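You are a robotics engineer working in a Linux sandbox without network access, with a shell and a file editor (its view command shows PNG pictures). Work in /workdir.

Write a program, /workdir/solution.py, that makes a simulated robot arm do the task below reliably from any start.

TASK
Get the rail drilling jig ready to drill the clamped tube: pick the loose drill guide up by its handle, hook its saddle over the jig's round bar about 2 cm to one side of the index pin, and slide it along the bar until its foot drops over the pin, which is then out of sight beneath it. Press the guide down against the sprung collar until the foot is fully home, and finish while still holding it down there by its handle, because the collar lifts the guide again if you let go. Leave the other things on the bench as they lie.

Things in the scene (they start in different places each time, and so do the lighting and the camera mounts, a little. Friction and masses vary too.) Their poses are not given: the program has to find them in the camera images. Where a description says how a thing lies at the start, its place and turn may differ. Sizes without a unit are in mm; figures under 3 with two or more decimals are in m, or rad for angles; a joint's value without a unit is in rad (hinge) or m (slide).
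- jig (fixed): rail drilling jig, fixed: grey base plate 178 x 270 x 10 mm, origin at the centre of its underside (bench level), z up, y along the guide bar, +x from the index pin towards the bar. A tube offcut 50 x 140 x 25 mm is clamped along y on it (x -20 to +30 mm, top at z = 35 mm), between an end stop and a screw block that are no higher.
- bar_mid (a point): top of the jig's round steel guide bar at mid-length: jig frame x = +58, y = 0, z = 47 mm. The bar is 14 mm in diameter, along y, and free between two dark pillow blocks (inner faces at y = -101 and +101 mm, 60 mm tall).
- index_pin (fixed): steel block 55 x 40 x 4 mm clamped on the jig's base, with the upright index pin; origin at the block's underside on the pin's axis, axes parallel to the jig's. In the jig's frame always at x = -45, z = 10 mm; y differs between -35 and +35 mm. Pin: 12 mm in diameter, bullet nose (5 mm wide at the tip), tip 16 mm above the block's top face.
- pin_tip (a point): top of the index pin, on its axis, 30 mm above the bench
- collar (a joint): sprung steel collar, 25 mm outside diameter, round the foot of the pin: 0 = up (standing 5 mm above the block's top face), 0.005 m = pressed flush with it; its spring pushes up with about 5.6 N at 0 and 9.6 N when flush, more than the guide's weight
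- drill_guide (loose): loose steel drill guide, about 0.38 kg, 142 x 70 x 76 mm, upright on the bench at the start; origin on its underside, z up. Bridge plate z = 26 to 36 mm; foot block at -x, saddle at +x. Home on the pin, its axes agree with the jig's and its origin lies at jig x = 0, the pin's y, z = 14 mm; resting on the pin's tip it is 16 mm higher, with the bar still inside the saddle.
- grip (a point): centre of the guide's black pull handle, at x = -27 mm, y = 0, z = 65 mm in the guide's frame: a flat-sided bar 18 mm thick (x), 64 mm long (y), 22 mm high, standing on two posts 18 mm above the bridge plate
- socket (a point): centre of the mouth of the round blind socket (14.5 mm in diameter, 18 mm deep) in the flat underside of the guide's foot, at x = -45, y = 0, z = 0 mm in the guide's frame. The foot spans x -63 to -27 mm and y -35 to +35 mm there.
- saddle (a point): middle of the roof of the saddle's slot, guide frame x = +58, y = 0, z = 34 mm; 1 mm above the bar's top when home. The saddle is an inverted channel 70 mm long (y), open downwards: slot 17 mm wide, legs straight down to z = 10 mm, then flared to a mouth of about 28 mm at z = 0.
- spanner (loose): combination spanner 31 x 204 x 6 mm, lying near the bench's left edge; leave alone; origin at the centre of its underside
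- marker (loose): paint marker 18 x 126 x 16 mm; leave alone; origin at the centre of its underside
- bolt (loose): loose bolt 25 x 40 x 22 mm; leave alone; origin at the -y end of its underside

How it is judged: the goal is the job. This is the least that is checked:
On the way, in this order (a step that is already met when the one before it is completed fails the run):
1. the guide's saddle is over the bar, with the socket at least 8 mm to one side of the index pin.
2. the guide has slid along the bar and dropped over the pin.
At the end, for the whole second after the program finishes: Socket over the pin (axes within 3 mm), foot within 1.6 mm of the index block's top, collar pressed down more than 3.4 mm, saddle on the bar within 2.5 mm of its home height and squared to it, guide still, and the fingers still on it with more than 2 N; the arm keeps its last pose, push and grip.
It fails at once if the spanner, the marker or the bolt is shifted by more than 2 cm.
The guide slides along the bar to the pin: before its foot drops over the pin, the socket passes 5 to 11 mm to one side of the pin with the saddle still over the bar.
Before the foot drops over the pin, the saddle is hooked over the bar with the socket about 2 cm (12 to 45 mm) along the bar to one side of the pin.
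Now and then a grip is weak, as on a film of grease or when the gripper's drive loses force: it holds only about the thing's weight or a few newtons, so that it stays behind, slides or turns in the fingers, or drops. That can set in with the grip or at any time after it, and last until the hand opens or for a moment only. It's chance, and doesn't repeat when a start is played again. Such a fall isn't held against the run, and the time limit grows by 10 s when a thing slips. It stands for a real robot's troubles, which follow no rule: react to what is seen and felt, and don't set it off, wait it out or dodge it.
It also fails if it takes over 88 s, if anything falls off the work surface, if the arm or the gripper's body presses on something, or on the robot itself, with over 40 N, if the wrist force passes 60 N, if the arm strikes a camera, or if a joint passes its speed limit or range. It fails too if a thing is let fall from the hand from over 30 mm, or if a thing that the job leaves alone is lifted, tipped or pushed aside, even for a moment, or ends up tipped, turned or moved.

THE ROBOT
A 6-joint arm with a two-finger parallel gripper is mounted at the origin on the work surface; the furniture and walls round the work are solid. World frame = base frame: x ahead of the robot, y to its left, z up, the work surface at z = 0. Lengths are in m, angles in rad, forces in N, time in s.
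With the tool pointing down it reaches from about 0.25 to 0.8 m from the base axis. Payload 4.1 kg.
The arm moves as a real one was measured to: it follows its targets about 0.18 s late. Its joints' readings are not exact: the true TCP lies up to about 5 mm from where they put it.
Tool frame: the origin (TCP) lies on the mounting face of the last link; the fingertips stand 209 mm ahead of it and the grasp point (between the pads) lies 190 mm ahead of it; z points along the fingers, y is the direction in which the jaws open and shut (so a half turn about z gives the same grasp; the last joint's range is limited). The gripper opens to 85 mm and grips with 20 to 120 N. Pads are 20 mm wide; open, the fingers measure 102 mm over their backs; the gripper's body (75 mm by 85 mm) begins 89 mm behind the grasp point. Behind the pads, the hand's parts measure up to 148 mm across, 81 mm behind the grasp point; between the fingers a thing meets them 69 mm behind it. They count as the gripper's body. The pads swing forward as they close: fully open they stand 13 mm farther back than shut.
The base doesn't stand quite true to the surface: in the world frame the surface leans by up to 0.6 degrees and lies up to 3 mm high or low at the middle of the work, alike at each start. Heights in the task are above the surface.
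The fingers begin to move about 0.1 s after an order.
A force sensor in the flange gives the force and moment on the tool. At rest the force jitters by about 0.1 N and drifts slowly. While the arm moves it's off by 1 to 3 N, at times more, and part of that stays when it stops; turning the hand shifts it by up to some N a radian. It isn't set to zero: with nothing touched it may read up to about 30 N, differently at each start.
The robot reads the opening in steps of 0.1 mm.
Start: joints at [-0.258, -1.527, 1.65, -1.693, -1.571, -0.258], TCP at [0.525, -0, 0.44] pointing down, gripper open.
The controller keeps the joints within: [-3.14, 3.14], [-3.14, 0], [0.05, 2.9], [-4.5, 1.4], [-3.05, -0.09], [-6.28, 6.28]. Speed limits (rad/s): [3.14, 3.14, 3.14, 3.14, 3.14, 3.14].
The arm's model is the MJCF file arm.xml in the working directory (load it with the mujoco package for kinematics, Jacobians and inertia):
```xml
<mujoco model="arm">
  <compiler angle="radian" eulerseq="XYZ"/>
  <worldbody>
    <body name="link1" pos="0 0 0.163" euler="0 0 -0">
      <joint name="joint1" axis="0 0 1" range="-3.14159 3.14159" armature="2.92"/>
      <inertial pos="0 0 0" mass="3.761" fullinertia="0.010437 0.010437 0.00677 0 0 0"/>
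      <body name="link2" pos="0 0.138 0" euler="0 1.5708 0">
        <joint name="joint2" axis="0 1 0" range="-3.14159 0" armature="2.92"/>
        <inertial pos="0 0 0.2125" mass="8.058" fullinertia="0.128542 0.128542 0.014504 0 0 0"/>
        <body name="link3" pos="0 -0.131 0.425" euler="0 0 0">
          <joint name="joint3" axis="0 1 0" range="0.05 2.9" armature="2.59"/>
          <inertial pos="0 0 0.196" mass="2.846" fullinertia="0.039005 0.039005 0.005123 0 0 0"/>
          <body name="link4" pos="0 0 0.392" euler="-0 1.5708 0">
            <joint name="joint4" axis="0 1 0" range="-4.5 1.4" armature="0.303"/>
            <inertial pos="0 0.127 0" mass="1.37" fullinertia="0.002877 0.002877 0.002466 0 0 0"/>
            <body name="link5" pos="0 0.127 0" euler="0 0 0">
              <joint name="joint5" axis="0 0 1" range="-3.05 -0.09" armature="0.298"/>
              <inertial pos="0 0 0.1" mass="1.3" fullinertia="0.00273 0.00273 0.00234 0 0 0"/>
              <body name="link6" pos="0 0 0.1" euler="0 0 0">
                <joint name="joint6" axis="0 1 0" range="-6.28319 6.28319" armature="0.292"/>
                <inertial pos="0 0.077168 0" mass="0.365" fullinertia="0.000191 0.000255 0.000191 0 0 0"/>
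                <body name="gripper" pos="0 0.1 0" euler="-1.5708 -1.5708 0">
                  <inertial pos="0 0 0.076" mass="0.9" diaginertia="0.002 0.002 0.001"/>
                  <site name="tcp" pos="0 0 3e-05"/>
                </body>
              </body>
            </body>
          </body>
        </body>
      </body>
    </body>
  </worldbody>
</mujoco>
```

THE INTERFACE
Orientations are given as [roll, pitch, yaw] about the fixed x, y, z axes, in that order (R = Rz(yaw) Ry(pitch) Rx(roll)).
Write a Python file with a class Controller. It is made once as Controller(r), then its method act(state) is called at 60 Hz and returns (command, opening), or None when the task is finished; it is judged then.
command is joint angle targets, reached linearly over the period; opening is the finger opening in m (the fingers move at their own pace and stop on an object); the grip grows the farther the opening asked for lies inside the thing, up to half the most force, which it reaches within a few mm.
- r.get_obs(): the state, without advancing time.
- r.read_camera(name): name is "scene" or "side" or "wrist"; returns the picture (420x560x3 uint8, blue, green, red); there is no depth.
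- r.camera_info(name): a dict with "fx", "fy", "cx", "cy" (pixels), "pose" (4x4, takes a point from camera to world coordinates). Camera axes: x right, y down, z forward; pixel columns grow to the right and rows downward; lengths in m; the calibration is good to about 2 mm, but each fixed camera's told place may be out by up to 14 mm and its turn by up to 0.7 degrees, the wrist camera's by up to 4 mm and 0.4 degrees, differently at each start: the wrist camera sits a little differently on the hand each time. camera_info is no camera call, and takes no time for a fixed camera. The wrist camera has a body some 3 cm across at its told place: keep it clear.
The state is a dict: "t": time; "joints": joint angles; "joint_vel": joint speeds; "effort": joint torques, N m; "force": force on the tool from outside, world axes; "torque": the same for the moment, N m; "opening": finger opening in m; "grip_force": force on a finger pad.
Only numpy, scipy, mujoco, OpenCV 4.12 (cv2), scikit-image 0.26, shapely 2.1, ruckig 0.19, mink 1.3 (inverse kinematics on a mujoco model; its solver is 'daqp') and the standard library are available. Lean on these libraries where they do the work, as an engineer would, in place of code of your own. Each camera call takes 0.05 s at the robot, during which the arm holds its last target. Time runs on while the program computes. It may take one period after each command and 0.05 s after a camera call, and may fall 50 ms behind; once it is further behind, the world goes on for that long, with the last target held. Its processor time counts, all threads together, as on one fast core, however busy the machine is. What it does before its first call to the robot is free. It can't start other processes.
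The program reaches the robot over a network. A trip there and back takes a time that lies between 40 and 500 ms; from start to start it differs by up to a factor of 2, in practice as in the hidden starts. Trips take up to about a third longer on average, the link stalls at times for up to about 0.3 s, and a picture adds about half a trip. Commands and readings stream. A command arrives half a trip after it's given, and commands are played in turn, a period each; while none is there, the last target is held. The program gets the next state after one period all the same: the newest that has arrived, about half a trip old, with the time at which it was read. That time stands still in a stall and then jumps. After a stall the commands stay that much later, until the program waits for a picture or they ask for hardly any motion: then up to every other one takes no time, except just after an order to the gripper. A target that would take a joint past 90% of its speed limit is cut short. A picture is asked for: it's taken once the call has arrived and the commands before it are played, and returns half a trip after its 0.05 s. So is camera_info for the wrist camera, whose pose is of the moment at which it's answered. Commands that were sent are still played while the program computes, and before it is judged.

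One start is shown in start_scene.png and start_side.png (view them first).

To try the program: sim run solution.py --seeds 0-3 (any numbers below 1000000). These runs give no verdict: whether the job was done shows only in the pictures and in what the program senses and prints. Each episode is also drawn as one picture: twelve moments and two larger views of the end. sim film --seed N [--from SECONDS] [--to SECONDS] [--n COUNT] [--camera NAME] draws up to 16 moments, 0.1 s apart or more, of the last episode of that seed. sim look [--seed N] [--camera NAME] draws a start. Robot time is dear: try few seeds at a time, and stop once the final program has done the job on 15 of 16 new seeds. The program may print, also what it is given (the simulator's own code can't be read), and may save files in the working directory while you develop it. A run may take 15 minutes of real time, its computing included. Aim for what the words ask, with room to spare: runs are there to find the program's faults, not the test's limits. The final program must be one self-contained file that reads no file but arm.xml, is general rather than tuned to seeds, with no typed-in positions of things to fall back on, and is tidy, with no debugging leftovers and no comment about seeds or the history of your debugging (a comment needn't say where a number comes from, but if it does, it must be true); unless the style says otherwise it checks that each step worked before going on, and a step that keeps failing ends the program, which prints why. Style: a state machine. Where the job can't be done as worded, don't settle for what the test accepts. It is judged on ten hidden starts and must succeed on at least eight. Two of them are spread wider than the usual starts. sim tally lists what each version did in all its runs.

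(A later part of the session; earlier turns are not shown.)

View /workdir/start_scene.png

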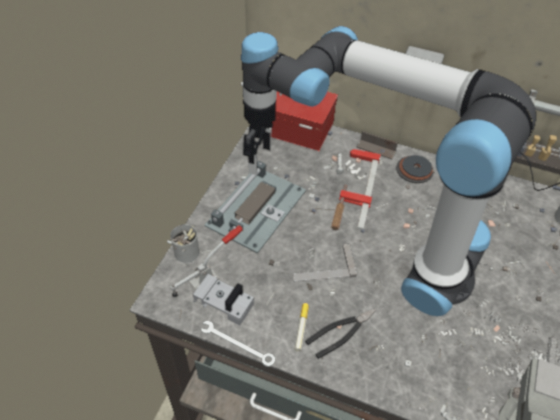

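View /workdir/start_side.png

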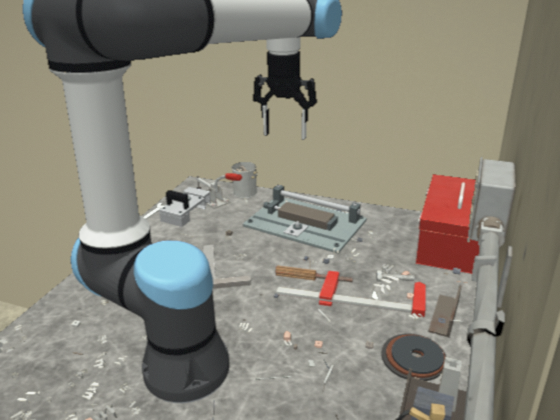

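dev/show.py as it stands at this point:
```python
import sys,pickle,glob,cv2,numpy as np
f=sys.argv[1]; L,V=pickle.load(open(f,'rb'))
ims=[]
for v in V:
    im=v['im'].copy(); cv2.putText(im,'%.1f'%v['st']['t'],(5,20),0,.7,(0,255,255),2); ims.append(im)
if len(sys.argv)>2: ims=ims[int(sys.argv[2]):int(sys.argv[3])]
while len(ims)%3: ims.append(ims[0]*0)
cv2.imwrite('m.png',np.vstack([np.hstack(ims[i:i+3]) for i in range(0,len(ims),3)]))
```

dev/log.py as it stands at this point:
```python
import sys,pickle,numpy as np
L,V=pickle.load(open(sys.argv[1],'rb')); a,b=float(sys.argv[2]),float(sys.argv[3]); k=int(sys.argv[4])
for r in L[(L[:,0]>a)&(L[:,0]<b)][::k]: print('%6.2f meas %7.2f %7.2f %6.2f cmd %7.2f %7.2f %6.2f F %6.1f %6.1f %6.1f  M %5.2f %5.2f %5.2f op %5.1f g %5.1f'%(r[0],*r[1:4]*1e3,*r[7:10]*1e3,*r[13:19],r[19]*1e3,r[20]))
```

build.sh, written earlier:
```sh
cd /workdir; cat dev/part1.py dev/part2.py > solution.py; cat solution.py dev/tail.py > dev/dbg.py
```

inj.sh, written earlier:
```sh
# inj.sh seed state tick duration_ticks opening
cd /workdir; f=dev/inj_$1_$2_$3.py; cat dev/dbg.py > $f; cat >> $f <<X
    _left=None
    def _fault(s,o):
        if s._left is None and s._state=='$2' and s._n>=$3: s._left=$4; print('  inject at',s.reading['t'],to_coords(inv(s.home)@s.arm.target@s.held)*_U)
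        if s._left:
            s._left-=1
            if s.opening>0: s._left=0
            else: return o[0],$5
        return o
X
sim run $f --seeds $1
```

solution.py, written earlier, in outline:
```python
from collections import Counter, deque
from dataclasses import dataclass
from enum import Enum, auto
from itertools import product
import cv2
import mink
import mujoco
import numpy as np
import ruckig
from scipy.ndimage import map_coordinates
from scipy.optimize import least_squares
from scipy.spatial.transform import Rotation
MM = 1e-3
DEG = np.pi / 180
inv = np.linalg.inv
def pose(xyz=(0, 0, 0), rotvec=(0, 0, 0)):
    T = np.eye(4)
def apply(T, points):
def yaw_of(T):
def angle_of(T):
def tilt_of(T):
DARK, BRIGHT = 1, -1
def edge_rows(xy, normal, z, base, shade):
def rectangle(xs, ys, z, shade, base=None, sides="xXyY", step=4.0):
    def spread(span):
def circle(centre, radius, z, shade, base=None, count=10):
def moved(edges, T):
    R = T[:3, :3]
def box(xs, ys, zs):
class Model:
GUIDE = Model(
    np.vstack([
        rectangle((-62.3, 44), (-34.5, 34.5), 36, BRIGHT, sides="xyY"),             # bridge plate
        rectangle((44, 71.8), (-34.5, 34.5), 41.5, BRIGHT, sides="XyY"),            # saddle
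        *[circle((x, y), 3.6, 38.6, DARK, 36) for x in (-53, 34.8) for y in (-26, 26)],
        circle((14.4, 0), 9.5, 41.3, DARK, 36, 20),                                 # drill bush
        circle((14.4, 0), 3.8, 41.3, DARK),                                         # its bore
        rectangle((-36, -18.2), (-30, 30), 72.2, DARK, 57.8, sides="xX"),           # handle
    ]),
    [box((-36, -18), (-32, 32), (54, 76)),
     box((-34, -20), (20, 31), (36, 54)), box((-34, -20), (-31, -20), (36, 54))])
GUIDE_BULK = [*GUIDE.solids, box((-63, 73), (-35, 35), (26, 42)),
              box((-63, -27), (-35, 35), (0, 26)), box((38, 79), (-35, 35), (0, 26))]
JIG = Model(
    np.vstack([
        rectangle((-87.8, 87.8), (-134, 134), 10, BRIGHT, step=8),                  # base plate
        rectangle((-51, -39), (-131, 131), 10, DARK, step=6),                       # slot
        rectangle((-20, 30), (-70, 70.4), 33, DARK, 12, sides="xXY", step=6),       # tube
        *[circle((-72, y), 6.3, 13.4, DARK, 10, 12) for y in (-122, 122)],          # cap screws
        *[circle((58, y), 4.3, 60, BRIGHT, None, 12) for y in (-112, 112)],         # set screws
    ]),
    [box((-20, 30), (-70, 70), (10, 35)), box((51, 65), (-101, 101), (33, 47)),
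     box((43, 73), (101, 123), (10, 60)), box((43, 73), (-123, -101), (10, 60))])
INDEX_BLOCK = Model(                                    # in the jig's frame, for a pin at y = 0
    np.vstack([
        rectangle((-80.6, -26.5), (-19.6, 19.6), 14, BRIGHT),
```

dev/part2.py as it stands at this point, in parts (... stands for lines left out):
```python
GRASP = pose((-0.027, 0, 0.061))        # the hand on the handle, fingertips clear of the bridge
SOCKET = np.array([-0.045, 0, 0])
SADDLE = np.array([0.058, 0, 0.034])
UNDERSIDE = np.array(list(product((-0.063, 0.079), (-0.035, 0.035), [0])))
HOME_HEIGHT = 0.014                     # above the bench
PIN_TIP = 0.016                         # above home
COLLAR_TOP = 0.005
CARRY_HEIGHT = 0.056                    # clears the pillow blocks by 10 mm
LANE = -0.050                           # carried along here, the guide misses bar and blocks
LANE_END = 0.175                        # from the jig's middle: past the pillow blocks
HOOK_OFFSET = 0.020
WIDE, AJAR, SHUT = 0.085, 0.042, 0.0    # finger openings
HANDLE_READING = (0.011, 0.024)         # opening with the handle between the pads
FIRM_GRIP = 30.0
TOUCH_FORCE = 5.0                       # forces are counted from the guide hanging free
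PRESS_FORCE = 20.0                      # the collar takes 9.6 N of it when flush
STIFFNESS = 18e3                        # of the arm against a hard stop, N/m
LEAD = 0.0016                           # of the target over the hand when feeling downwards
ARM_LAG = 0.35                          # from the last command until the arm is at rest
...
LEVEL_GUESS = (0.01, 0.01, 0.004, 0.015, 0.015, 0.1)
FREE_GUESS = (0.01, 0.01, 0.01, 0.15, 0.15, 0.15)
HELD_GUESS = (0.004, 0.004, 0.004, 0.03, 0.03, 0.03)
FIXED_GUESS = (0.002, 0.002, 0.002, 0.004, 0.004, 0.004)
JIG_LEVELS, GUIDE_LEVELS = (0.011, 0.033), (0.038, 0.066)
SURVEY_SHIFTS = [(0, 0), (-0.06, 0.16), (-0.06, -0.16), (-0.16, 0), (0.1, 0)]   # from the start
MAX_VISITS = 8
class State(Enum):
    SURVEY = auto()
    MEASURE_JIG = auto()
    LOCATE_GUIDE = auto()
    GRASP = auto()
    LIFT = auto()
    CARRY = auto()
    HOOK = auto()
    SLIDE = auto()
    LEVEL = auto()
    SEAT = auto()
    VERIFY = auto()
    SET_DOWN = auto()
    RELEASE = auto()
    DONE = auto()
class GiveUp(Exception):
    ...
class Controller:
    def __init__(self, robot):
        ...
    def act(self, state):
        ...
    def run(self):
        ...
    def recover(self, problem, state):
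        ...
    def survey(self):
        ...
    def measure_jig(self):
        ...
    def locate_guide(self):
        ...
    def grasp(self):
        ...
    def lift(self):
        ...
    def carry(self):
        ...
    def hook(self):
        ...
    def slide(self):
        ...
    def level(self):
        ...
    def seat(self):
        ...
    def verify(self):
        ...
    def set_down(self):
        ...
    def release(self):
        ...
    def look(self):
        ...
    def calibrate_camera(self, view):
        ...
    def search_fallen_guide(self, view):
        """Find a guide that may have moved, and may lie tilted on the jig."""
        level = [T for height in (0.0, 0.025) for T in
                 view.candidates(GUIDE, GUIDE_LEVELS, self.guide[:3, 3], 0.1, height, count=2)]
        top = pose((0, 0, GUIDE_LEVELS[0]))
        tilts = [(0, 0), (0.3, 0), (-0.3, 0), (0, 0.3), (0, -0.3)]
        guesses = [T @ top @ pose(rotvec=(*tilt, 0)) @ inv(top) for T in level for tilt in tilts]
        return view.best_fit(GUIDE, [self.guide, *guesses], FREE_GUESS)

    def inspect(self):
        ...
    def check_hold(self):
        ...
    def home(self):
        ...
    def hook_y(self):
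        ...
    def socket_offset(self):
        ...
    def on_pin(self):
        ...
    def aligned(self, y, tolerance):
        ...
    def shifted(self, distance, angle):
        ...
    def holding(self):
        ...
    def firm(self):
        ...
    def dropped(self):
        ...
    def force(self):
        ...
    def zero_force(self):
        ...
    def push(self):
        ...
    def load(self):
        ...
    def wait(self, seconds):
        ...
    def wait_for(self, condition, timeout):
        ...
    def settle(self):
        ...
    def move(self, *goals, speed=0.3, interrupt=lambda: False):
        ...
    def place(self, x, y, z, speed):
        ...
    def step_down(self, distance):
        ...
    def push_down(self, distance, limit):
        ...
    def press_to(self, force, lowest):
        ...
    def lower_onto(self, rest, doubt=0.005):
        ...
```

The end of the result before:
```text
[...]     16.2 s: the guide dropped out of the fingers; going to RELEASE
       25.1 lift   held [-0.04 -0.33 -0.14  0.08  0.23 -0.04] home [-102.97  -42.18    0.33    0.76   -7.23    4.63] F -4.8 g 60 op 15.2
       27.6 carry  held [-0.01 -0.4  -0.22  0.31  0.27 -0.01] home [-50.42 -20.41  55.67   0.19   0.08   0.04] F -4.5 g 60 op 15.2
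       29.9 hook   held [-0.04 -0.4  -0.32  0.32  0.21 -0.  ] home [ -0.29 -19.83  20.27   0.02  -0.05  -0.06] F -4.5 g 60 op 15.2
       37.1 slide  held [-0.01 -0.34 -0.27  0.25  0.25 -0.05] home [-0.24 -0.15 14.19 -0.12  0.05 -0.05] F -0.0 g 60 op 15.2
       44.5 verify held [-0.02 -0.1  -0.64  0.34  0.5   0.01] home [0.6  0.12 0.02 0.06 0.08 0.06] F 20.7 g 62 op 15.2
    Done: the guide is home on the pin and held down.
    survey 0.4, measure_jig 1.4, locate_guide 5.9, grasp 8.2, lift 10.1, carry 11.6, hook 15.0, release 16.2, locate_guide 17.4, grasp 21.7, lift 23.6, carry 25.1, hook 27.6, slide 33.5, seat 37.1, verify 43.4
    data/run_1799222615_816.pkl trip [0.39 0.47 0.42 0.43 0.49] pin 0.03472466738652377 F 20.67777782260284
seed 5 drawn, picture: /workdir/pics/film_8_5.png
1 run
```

```bash
cd /workdir; python dev/show.py data/run_1799222570_375.pkl 3 9; cp m.png m2.png; python dev/show.py data/run_1799222615_816.pkl 4 10; python -c "
import cv2,numpy as np
cv2.imwrite('m.png',np.vstack([cv2.imread('m2.png'),cv2.imread('m.png')]))"
```

View /workdir/m.png

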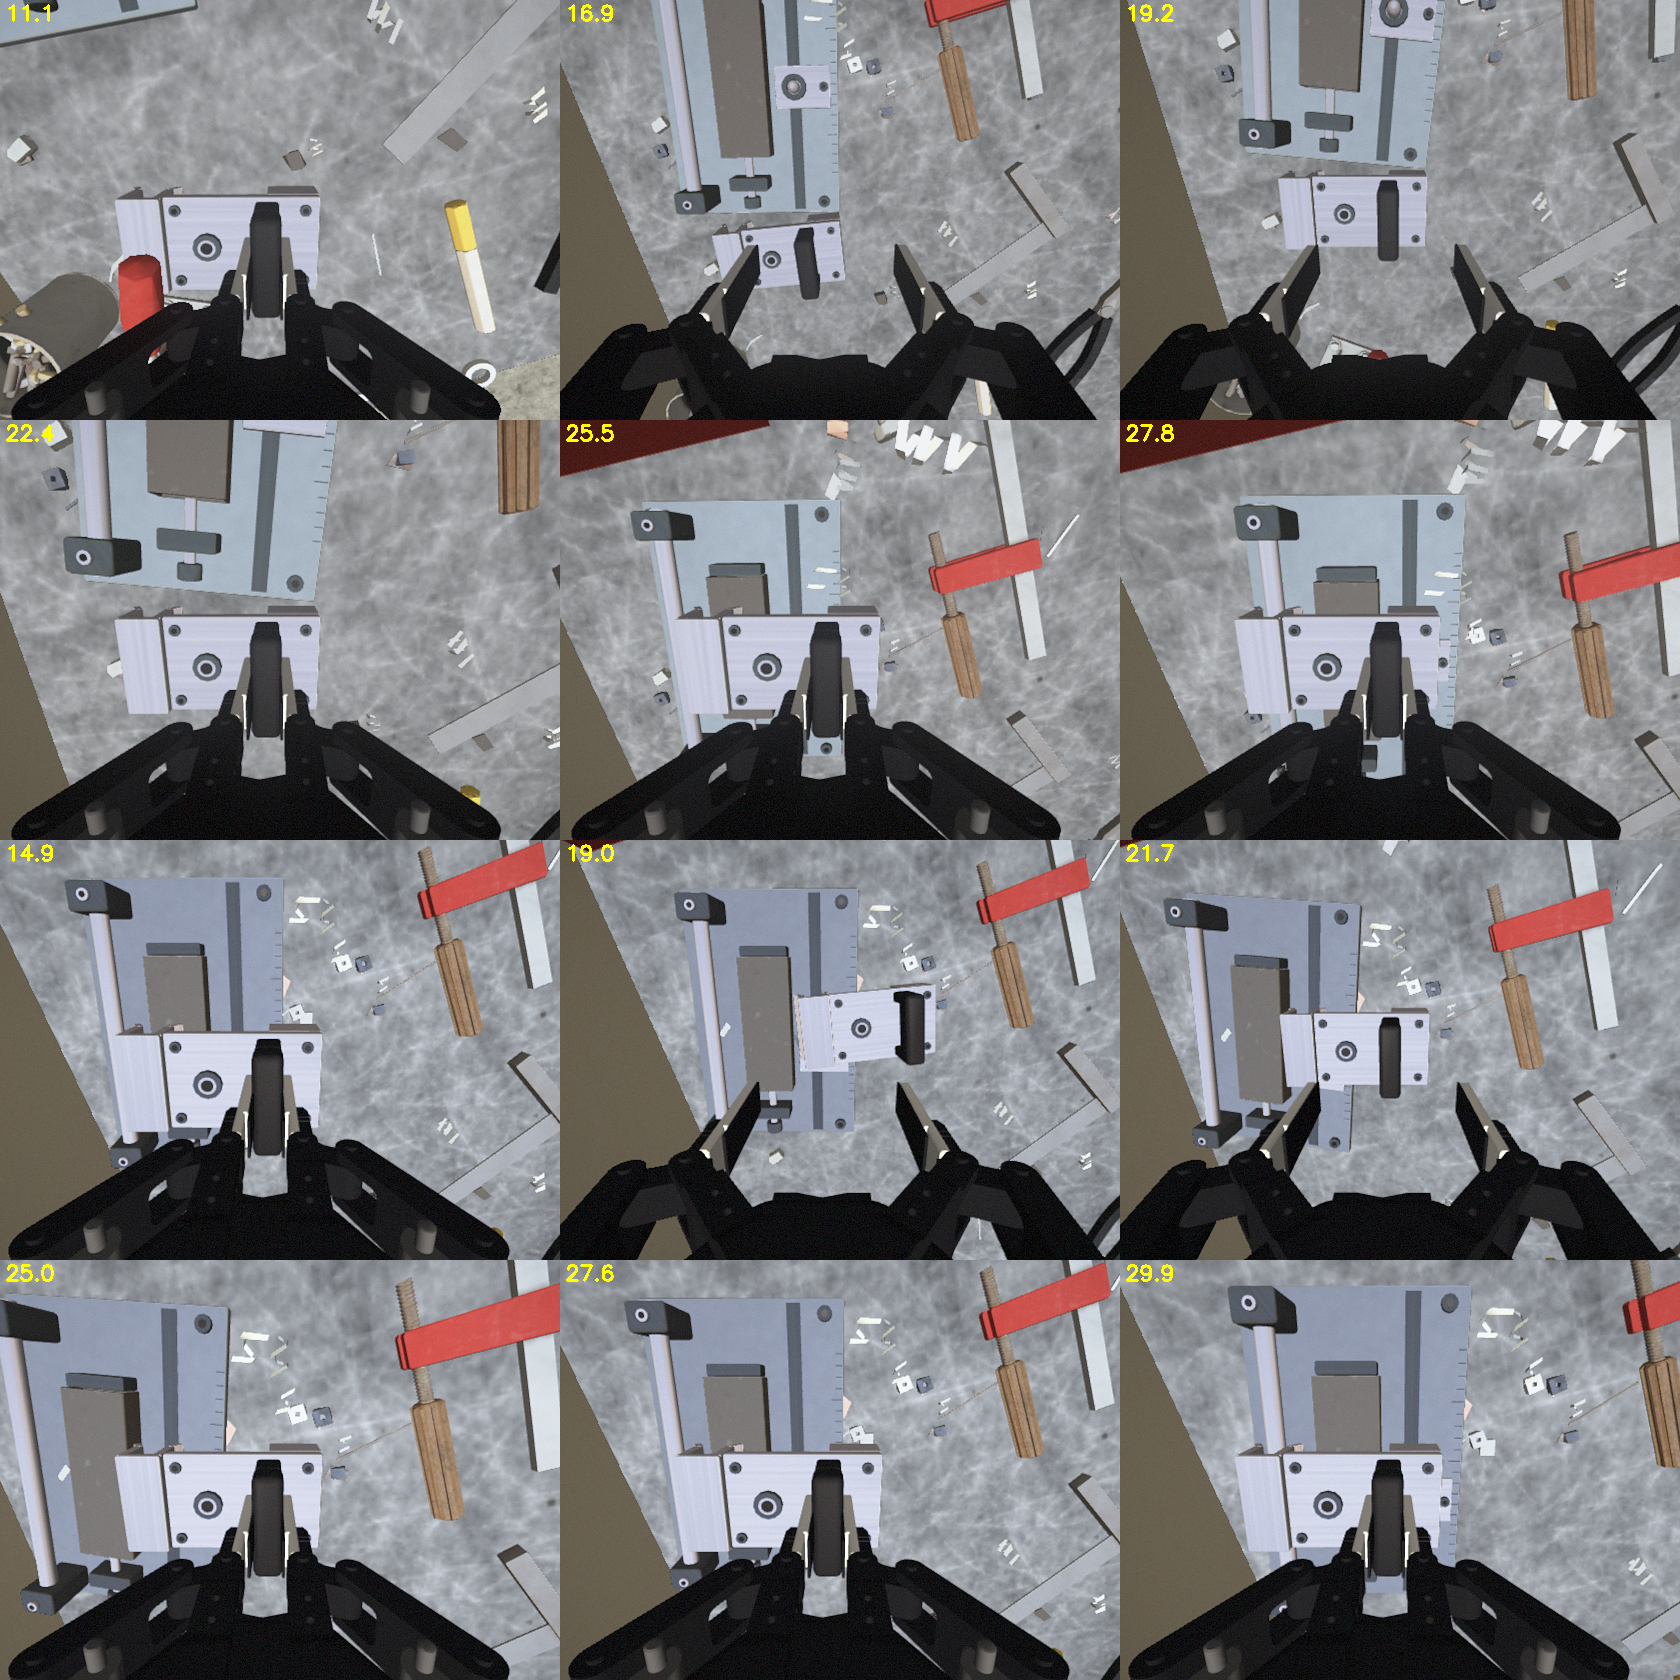

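```bash
cd /workdir; sed -i 's/self.guide\[:3, 3\], 0.1, height/self.guide[:3, 3], 0.13, height/' dev/part2.py; sh dev/build.sh; sh dev/inj.sh 7 carry 118 15 0.021 > o1 & sh dev/inj.sh 8 hook 52 15 0.021 > o2 ; wait; sh dev/inj.sh 9 slide 25 40 0.021 > o3; cat o1 o2 o3
```

```text
seed 7: ran (40.41 s, 2.54 s of it while the program computed)
  peaks (forces smoothed over 0.04 s; joint_speed as a share of its limit): {'wrist_N': 19.77, 'joint_speed': 0.39}
  printed:
       10.7 lift   held [ 0.06 -0.8  -0.49  0.22  0.18  0.18] home [ 19.12 332.56  -2.7    0.17   0.59  -7.16] F -4.5 g 60 op 15.2
      inject at 12.5667 [-47.68 137.2   56.09   0.02   0.06  -0.39]
    14.4 s: the guide dropped out of the fingers; going to RELEASE
       22.6 lift   held [ 0.06 -0.69 -4.69  0.24  0.23  0.18] home [-52.32 135.04   0.48  -6.96 -13.32   3.77] F -3.8 g 66 op 14.5
       25.4 carry  held [ 0.04 -0.81 -4.53  0.35  0.29  0.23] home [-50.67  20.76  56.14   0.12   0.05   0.  ] F -4.3 g 66 op 14.5
       27.7 hook   held [ 0.04 -0.76 -4.63  0.28  0.29  0.22] home [-0.51 20.31 20.31 -0.02 -0.08 -0.05] F -4.3 g 66 op 14.5
       32.2 slide  held [ 0.04 -0.76 -4.68  0.26  0.25  0.23] home [-0.17  0.39 13.74 -0.03  0.01  0.03] F 0.1 g 66 op 14.5
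       38.7 verify held [ 0.07 -0.7  -4.38  0.53  0.78  0.3 ] home [-0.14 -0.2   0.79  0.13  0.42  0.07] F 19.8 g 68 op 14.5
    Done: the guide is home on the pin and held down.
    survey 0.2, measure_jig 1.1, locate_guide 5.1, grasp 7.5, lift 9.4, carry 10.7, release 14.4, locate_guide 15.6, grasp 19.5, lift 21.4, carry 22.6, hook 25.4, slide 28.8, seat 32.2, verify 37.8
    data/run_1799222688_232.pkl trip [0.33 0.33 0.36 0.35 0.35] pin -0.002660981474624291 F 19.701944169878878
seed 7 drawn, picture: /workdir/pics/film_9_7.png
1 run
seed 8: stopped at 17.90 s: the force at the wrist passed 60 N (17.9 s, 2.3 s of it while the program computed)
  peaks (forces smoothed over 0.04 s; joint_speed as a share of its limit): {'wrist_N': 63.38, 'joint_speed': 0.45}
  printed:
       11.9 lift   held [ 0.06 -0.61 -0.17  0.3   0.16  0.02] home [-158.14  249.6     3.61   -1.46    3.02    0.89] F 0.1 g 60 op 15.2
       16.1 carry  held [ 0.08 -0.49 -0.62  0.44  0.39  0.09] home [-50.91  20.73  55.46   0.15   0.26   0.01] F 0.1 g 60 op 15.2
      inject at 16.9583 [-3.31 20.42 45.18  0.02  0.03  0.  ]
seed 8 drawn, picture: /workdir/pics/film_10_8.png
1 run
seed 9: ran (29.95 s, 1.74 s of it while the program computed)
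  peaks (forces smoothed over 0.04 s; joint_speed as a share of its limit): {'wrist_N': 16.0, 'joint_speed': 0.46}
  printed:
       10.3 lift   held [ 0.01 -0.19 -0.56  0.32  0.03  0.09] home [-64.86 358.54  -0.29   0.37   0.48   6.32] F -6.4 g 60 op 15.1
       14.0 carry  held [ 0.01 -0.22 -0.54  0.55  0.07  0.07] home [-50.79  21.12  56.74   0.21   0.04  -0.01] F -7.2 g 60 op 15.1
       16.1 hook   held [ 0.02 -0.2  -0.7   0.58 -0.    0.06] home [-0.14 19.58 20.37  0.04 -0.06 -0.09] F -6.3 g 60 op 15.1
      inject at 18.2583 [ 0.   16.17 16.41  0.    0.    0.  ]
       20.7 slide  held [-0.39  3.54 -2.2   0.48  1.58  0.07] home [-1.64  3.97 15.19 -0.08  1.52  0.01] F 2.6 g 60 op 15.0
    20.7 s: the foot has not dropped over the pin; going to SLIDE
       22.4 slide  held [-0.43  3.45 -2.17  0.62  1.81 -0.02] home [-0.63  0.21 12.98  0.01  1.82 -0.11] F -0.5 g 60 op 15.0
       28.2 verify held [-0.44  3.69 -2.29  0.86  2.15  0.03] home [ 0.08 -0.23  0.33  0.08  0.21  0.09] F 19.1 g 62 op 15.0
    Done: the guide is home on the pin and held down.
    survey 0.2, measure_jig 1.0, locate_guide 4.9, grasp 7.3, lift 9.1, carry 10.3, hook 14.0, slide 17.9, slide 20.7, seat 22.4, verify 27.4
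    data/run_1799222737_179.pkl trip [0.3  0.32 0.29 0.29 0.3 ] pin -0.004600991604314847 F 19.00285406677673
seed 9 drawn, picture: /workdir/pics/film_11_9.png
1 run
```

```bash
cd /workdir; ls -t data | head -4; cat > dev/t3.py <<'E'
import sys,pickle,time,glob; sys.path.insert(0,'.')
from solution import *
np.set_printoptions(precision=2,suppress=True,linewidth=160)
U=np.array([1e3,1e3,1e3,57.3,57.3,57.3]); out=[]
for f in sys.argv[1:]:
  L,V=pickle.load(open(f,'rb'))
  for k,d in enumerate(V):
    if d['state']!='locate_guide': continue
    v=View(d['im'],d['lens'],d['cam'],d['blockers']); c=Controller.__new__(Controller); c.guide=d['guide']
    print(f,k,'prior',to_coords(d['guide'])*U)
    for name,fit in (('free',v.fit(GUIDE,d['guide'],FREE_GUESS)),('search',c.search_fallen_guide(v))):
        print('   ',name,to_coords(fit.pose)*U,fit.matched,fit.visible)
    im=d['im'].copy()
    for p in v.outline(GUIDE,fit.pose)[1]: cv2.circle(im,tuple(p.round().astype(int)),0,(0,255,0))
    out.append(cv2.resize(im[100:330,120:400],None,fx=2,fy=2))
while len(out)%3: out.append(out[0]*0)
cv2.imwrite('m.png',np.vstack([np.hstack(out[i:i+3]) for i in range(0,len(out),3)]))
E
python dev/t3.py $(ls -t data/run* | head -3)
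```

View /workdir/m.png

```text
run_1799222737_179.pkl
run_1799222688_232.pkl
run_1799222688_174.pkl
run_1799222615_816.pkl
data/run_1799222737_179.pkl 2 prior [423.77 265.53   1.05   1.11  -0.21  19.91]
    free [423.36 263.94   2.45   0.06   0.53  20.13] 187 187
    search [423.36 263.92   2.46   0.05   0.54  20.13] 187 187
data/run_1799222688_232.pkl 2 prior [432.67 182.72   4.43   0.36   0.31   3.3 ]
    free [433.09 185.4    1.5    0.36   0.59   3.4 ] 186 186
    search [433.1  185.42   1.48   0.39   0.59   3.4 ] 186 186
data/run_1799222688_232.pkl 5 prior [409.93 -61.33  30.     0.     0.    10.46]
    free [402.01 -58.82  40.68   7.57   6.88  11.26] 22 185
    search [399.38 -13.5   19.18  -5.12 -13.98  14.1 ] 116 120
data/run_1799222688_232.pkl 6 prior [399.38 -13.5   19.18  -5.12 -13.98  14.1 ]
    free [399.17 -14.7   18.88  -6.75 -13.48  14.24] 184 186
    search [399.15 -14.69  18.92  -6.67 -13.46  14.29] 184 186
data/run_1799222688_174.pkl 2 prior [436.53 151.97   4.06  -0.34   1.17  -4.42]
    free [435.47 151.43   5.3   -1.4    3.52  -4.08] 187 187
    search [435.46 151.43   5.32  -1.39   3.53  -4.07] 186 186
```

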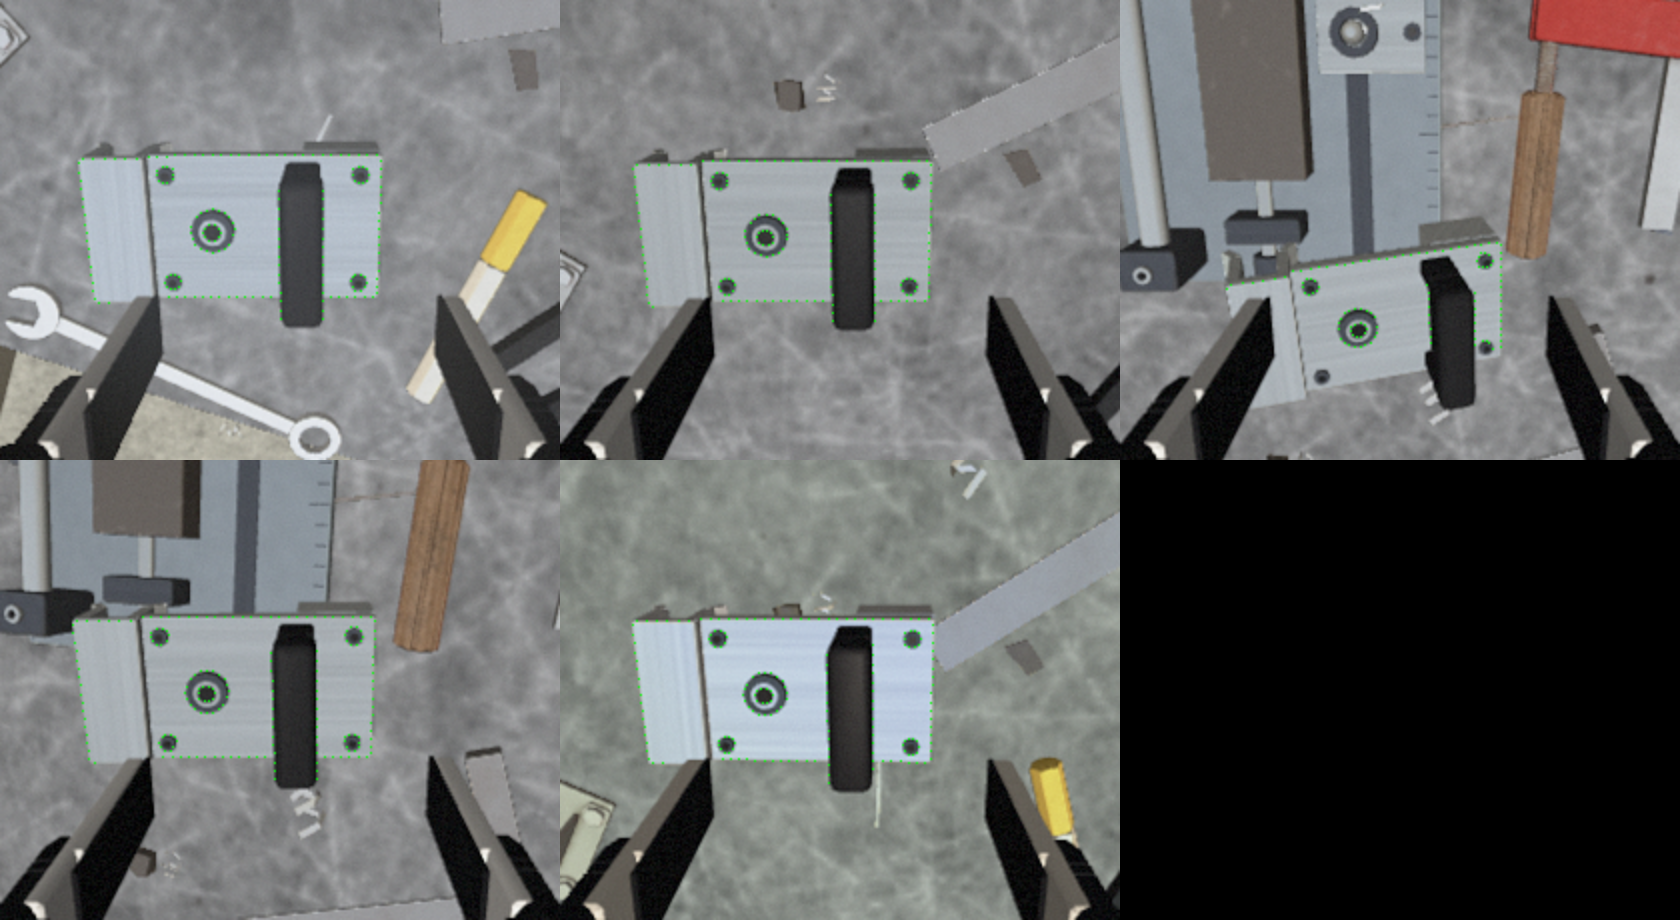

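```bash
cd /workdir; cat > dev/t4.py <<'E'
import sys,pickle,glob; sys.path.insert(0,'.')
from solution import *
np.set_printoptions(precision=2,suppress=True,linewidth=160)
U=np.array([1e3,1e3,1e3,57.3,57.3,57.3])
for f in sorted(glob.glob('data/run*'))[1:]:
  L,V=pickle.load(open(f,'rb')); s=''
  for d in V:
    i=np.searchsorted(L[:,0],d['st']['t'])-1; e=(to_coords(d['hand'])-L[i,7:13])*U
    s+=' %s:%.1f/%.2f/%.3f'%(d['state'][:3],np.linalg.norm(e[:3]),np.linalg.norm(e[3:]),abs(d['st']['joint_vel']).max())
  print(f[-14:],s)
E
python dev/t4.py; python dev/log.py data/run_1799222688_174.pkl 7 10 4; python dev/log.py data/run_1799222688_232.pkl 20.5 23 5
```

```text
222421_182.pkl  sur:0.0/0.00/0.002 mea:0.0/0.01/0.003 loc:0.0/0.00/0.003 lif:0.5/0.06/0.002 car:0.4/0.06/0.002 hoo:0.5/0.07/0.002 sli:0.5/0.07/0.002 ver:0.8/0.09/0.003
222421_529.pkl  sur:0.0/0.00/0.003 mea:0.0/0.01/0.003 loc:0.0/0.00/0.003 lif:0.4/0.05/0.002 car:0.4/0.05/0.002 hoo:0.4/0.05/0.002 sli:0.4/0.05/0.003 ver:0.9/0.10/0.002 sea:0.4/0.05/0.002 ver:0.9/0.10/0.001 sea:0.4/0.05/0.003 ver:1.0/0.11/0.002 sea:0.4/0.05/0.002 ver:1.8/0.20/0.002
9222421_60.pkl  sur:0.0/0.00/0.003 mea:0.0/0.00/0.003 loc:0.0/0.00/0.002 lif:0.3/0.04/0.002 car:0.3/0.04/0.002 hoo:0.3/0.04/0.002 sli:0.3/0.04/0.002 ver:1.0/0.12/0.002 loc:0.0/0.00/0.003 sea:0.3/0.05/0.003 ver:1.0/0.12/0.003
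222570_375.pkl  sur:0.0/0.00/0.002 mea:0.1/0.05/0.010 loc:0.0/0.00/0.001 lif:0.5/0.07/0.002 loc:0.0/0.00/0.002 loc:0.0/0.00/0.002 lif:0.5/0.07/0.002 car:0.5/0.07/0.002 hoo:0.5/0.07/0.002 sli:0.5/0.07/0.003 ver:1.1/0.12/0.003
222615_816.pkl  sur:0.0/0.00/0.002 mea:0.0/0.01/0.001 loc:0.0/0.00/0.003 lif:0.4/0.05/0.001 car:0.4/0.05/0.001 loc:0.0/0.00/0.003 loc:0.0/0.00/0.003 lif:0.4/0.06/0.002 car:0.4/0.05/0.003 hoo:0.4/0.06/0.003 sli:0.4/0.06/0.003 ver:1.4/0.15/0.002
222688_174.pkl  sur:0.0/0.00/0.002 mea:0.0/0.00/0.003 loc:0.0/0.00/0.003 lif:0.3/0.04/0.002 car:0.4/0.05/0.002
222688_232.pkl  sur:0.0/0.00/0.002 mea:0.0/0.01/0.004 loc:0.0/0.00/0.002 lif:0.5/0.06/0.002 car:0.1/0.00/0.003 loc:0.0/0.00/0.003 loc:0.0/0.01/0.003 lif:0.6/0.08/0.002 car:0.5/0.06/0.003 hoo:0.5/0.07/0.002 sli:0.5/0.07/0.003 ver:0.9/0.11/0.003
222737_179.pkl  sur:0.0/0.00/0.002 mea:0.0/0.01/0.006 loc:0.0/0.00/0.004 lif:0.4/0.05/0.002 car:0.4/0.05/0.003 hoo:0.4/0.05/0.004 sli:0.4/0.05/0.001 sli:0.4/0.05/0.003 ver:1.1/0.12/0.002
  7.01 meas  526.71   -3.90 162.50 cmd  413.62  153.16 145.73 F    0.3    8.0    4.3  M -0.03 -0.12  0.11 op  85.0 g   0.0
  7.08 meas  514.07   14.22 160.70 cmd  412.64  154.53 145.59 F    0.8    7.6    2.7  M  0.02 -0.10  0.10 op  85.0 g   0.0
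  7.13 meas  502.35   30.93 159.02 cmd  412.54  154.67 145.58 F   -0.4    8.2    4.5  M  0.03 -0.08  0.09 op  85.0 g   0.0
  7.22 meas  483.34   57.88 156.23 cmd  412.54  154.67 145.58 F   -2.2    8.2    2.7  M  0.06 -0.06  0.10 op  85.0 g   0.0
  7.30 meas  467.85   79.64 153.93 cmd  412.54  154.67 145.58 F    0.3    7.5    2.2  M  0.09 -0.05  0.08 op  85.0 g   0.0
  7.37 meas  454.89   97.67 151.99 cmd  412.54  154.67 145.58 F   -1.9    7.5    1.5  M  0.13 -0.01  0.10 op  85.0 g   0.0
  7.39 meas  450.36  103.91 151.32 cmd  412.54  154.67 145.58 F   -3.1    7.5    1.9  M  0.16 -0.01  0.09 op  85.0 g   0.0
  7.42 meas  444.67  111.72 150.46 cmd  412.54  154.67 145.58 F   -2.8    8.1    3.3  M  0.16 -0.02  0.10 op  85.0 g   0.0
  8.23 meas  412.56  154.65 145.58 cmd  412.55  154.67 145.47 F   -0.8    7.4    4.3  M  0.06 -0.07  0.10 op  85.0 g   0.0
  8.28 meas  412.55  154.66 145.58 cmd  412.66  154.70 144.25 F   -1.1    7.5    3.8  M  0.07 -0.08  0.09 op  85.0 g   0.0
  8.39 meas  412.55  154.66 145.58 cmd  413.00  154.80 140.53 F   -0.9    6.8    4.2  M  0.06 -0.06  0.10 op  85.0 g   0.0
  8.45 meas  412.55  154.66 145.58 cmd  413.55  154.96 134.43 F   -1.2    7.4    4.2  M  0.06 -0.07  0.09 op  85.0 g   0.0
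  8.52 meas  412.55  154.67 145.58 cmd  414.18  155.15 127.38 F   -0.7    7.2    4.0  M  0.06 -0.08  0.09 op  85.0 g   0.0
  8.60 meas  412.55  154.67 145.58 cmd  414.67  155.24 120.65 F   -1.0    7.0    4.3  M  0.06 -0.07  0.08 op  85.0 g   0.0
  8.66 meas  412.55  154.66 145.58 cmd  414.50  155.16 113.71 F   -1.2    7.3    4.1  M  0.07 -0.08  0.08 op  85.0 g   0.0
  8.68 meas  412.55  154.66 145.58 cmd  414.23  155.08 105.84 F   -1.0    7.1    4.2  M  0.06 -0.07  0.09 op  85.0 g   0.0
  8.75 meas  412.55  154.67 145.58 cmd  413.96  155.01  97.84 F   -0.8    7.1    3.8  M  0.07 -0.08  0.10 op  85.0 g   0.0
  8.86 meas  412.61  154.67 145.16 cmd  413.69  154.93  89.84 F   -0.9    7.6    4.4  M  0.07 -0.08  0.09 op  71.6 g   0.0
  8.91 meas  412.73  154.71 144.18 cmd  413.42  154.86  81.89 F   -0.5    7.6    3.9  M  0.06 -0.07  0.09 op  64.1 g   0.0
  9.00 meas  413.18  154.83 139.96 cmd  413.15  154.78  74.82 F   -0.8    6.9    4.4  M  0.07 -0.06  0.09 op  50.4 g   0.0
  9.07 meas  413.61  154.95 135.02 cmd  412.88  154.70  70.07 F   -0.5    7.5    4.4  M  0.09 -0.13  0.10 op  42.4 g   0.0
  9.08 meas  413.69  154.98 133.78 cmd  412.61  154.63  68.14 F   -1.2    7.7    4.5  M  0.08 -0.13  0.09 op  42.1 g   0.0
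  9.15 meas  414.00  155.08 129.62 cmd  412.43  154.56  67.82 F   -0.9    7.5    4.4  M  0.07 -0.11  0.10 op  42.0 g   0.0
  9.26 meas  414.48  155.17 121.92 cmd  412.43  154.56  67.82 F   -1.5    9.1    4.0  M  0.08 -0.14  0.09 op  42.0 g   0.0
  9.29 meas  414.57  155.17 118.97 cmd  412.43  154.56  67.82 F   -0.5    7.8    4.8  M  0.09 -0.15  0.10 op  42.0 g   0.0
  9.34 meas  414.55  155.15 114.03 cmd  412.43  154.56  67.82 F   -0.9    7.8    4.1  M  0.09 -0.15  0.09 op  42.0 g   0.0
  9.47 meas  414.22  155.04 100.15 cmd  412.43  154.56  67.82 F   -1.4    7.8    2.6  M  0.09 -0.14  0.10 op  42.0 g   0.0
  9.52 meas  414.03  154.99  94.33 cmd  412.43  154.56  67.82 F   -2.2    8.7    3.7  M  0.09 -0.14  0.09 op  42.0 g   0.0
  9.58 meas  413.75  154.91  86.66 cmd  412.43  154.56  67.82 F   -1.0    7.8    5.1  M  0.09 -0.14  0.09 op  42.0 g   0.0
  9.67 meas  413.29  154.80  78.30 cmd  412.43  154.56  67.82 F   -1.1    6.7    3.8  M  0.09 -0.15  0.09 op  42.0 g   0.0
  9.71 meas  413.06  154.75  75.11 cmd  412.43  154.56  67.82 F   -1.5    7.1    4.1  M  0.08 -0.14  0.09 op  42.0 g   0.0
  9.73 meas  412.93  154.72  73.57 cmd  412.43  154.56  67.82 F   -1.0    7.4    3.9  M  0.09 -0.16  0.10 op  42.0 g   0.0
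  9.80 meas  412.73  154.65  70.83 cmd  412.43  154.56  67.82 F   -0.6    7.3    4.6  M  0.10 -0.16  0.10 op  42.0 g   0.0
  9.90 meas  412.49  154.59  68.82 cmd  412.43  154.56  67.82 F   -0.7    7.4    4.2  M  0.10 -0.15  0.09 op  42.0 g   0.0
 20.51 meas  345.91  -15.70 119.11 cmd  358.27  -17.68  71.50 F   -0.5   -7.3    1.0  M -0.05  0.41 -0.10 op  42.0 g   0.0
 20.61 meas  348.40  -16.05 108.43 cmd  358.27  -17.69  71.50 F    0.5   -7.1    1.0  M -0.05  0.42 -0.12 op  42.0 g   0.0
 20.68 meas  350.32  -16.36  99.81 cmd  358.27  -17.69  71.50 F   -0.1   -7.1    1.2  M -0.06  0.42 -0.11 op  42.0 g   0.0
 20.73 meas  351.38  -16.53  94.97 cmd  358.27  -17.69  71.50 F   -0.6   -6.4    1.1  M -0.05  0.44 -0.11 op  42.0 g   0.0
 20.85 meas  354.43  -16.98  81.89 cmd  358.27  -17.69  71.50 F    0.7   -6.4    1.2  M -0.04  0.44 -0.10 op  42.0 g   0.0
 20.93 meas  356.19  -17.24  76.31 cmd  358.27  -17.69  71.50 F   -0.0   -6.7    0.7  M -0.04  0.42 -0.10 op  42.0 g   0.0
 21.02 meas  357.31  -17.46  73.50 cmd  358.27  -17.69  71.50 F    0.2   -6.2    0.4  M -0.04  0.42 -0.10 op  42.0 g   0.0
 21.11 meas  357.87  -17.59  72.21 cmd  358.27  -17.69  71.50 F   -0.1   -6.4    1.2  M -0.04  0.41 -0.12 op  42.0 g   0.0
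 21.19 meas  358.11  -17.65  71.78 cmd  358.27  -17.69  71.50 F   -0.3   -7.1    1.3  M -0.05  0.41 -0.10 op  39.6 g   0.0
 21.25 meas  358.18  -17.66  71.64 cmd  358.27  -17.69  71.50 F   -0.2   -7.0    1.3  M -0.05  0.41 -0.11 op  31.1 g   0.0
 21.32 meas  358.23  -17.68  71.57 cmd  358.27  -17.69  71.50 F   -0.2   -7.1    1.1  M -0.05  0.42 -0.11 op  21.1 g   0.0
 21.44 meas  358.55  -17.76  71.83 cmd  358.15  -17.66  71.98 F   -0.9   -6.2    6.3  M  0.13  0.32 -0.04 op  15.2 g  61.1
 21.51 meas  358.56  -17.77  71.83 cmd  357.39  -17.49  74.86 F   -1.1   -6.3    6.6  M  0.13  0.33 -0.04 op  15.2 g  61.1
 21.60 meas  358.59  -17.81  71.85 cmd  356.31  -17.25  78.99 F   -0.6   -7.0    5.9  M -0.03  0.15 -0.07 op  15.2 g  61.1
 21.68 meas  358.53  -17.78  71.78 cmd  355.44  -17.05  82.29 F    0.3   -6.9    4.6  M -0.07  0.12 -0.09 op  16.2 g  38.8
 21.77 meas  358.52  -17.78  71.77 cmd  355.24  -17.01  83.08 F    0.6   -6.9    3.8  M -0.05  0.09 -0.09 op  16.3 g  37.1
 21.86 meas  358.27  -17.70  71.94 cmd  355.23  -17.01  83.08 F    1.2   -7.1   -0.6  M -0.01  0.34 -0.08 op  16.3 g  36.6
 21.93 meas  357.67  -17.51  72.75 cmd  355.23  -17.01  83.08 F    0.9   -6.8   -2.4  M -0.00  0.56 -0.09 op  16.3 g  35.9
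 22.00 meas  357.09  -17.39  74.98 cmd  355.23  -17.01  83.08 F    0.3   -6.5   -1.2  M -0.04  0.59 -0.11 op  16.3 g  33.9
 22.05 meas  356.73  -17.32  76.52 cmd  355.23  -17.01  83.08 F    1.3   -7.7   -2.8  M -0.03  0.55 -0.09 op  14.5 g  60.7
 22.62 meas  354.87  -16.85  82.65 cmd  355.23  -17.01  83.12 F    0.1   -6.7   -3.7  M  0.03  0.88 -0.11 op  14.5 g  66.1
 22.77 meas  354.87  -16.85  82.67 cmd  354.89  -16.93  84.41 F    0.4   -6.6   -3.8  M  0.03  0.87 -0.10 op  14.5 g  66.1
 22.84 meas  354.87  -16.85  82.67 cmd  353.57  -16.65  89.57 F    0.7   -6.6   -3.7  M  0.04  0.88 -0.11 op  14.5 g  66.1
 22.93 meas  354.87  -16.85  82.67 cmd  351.02  -16.09  99.49 F    0.5   -6.4   -4.0  M  0.04  0.87 -0.10 op  14.5 g  66.1
 22.97 meas  354.87  -16.85  82.67 cmd  347.67  -15.37 112.52 F    0.2   -7.0   -3.6  M  0.05  0.88 -0.11 op  14.5 g  66.1
```

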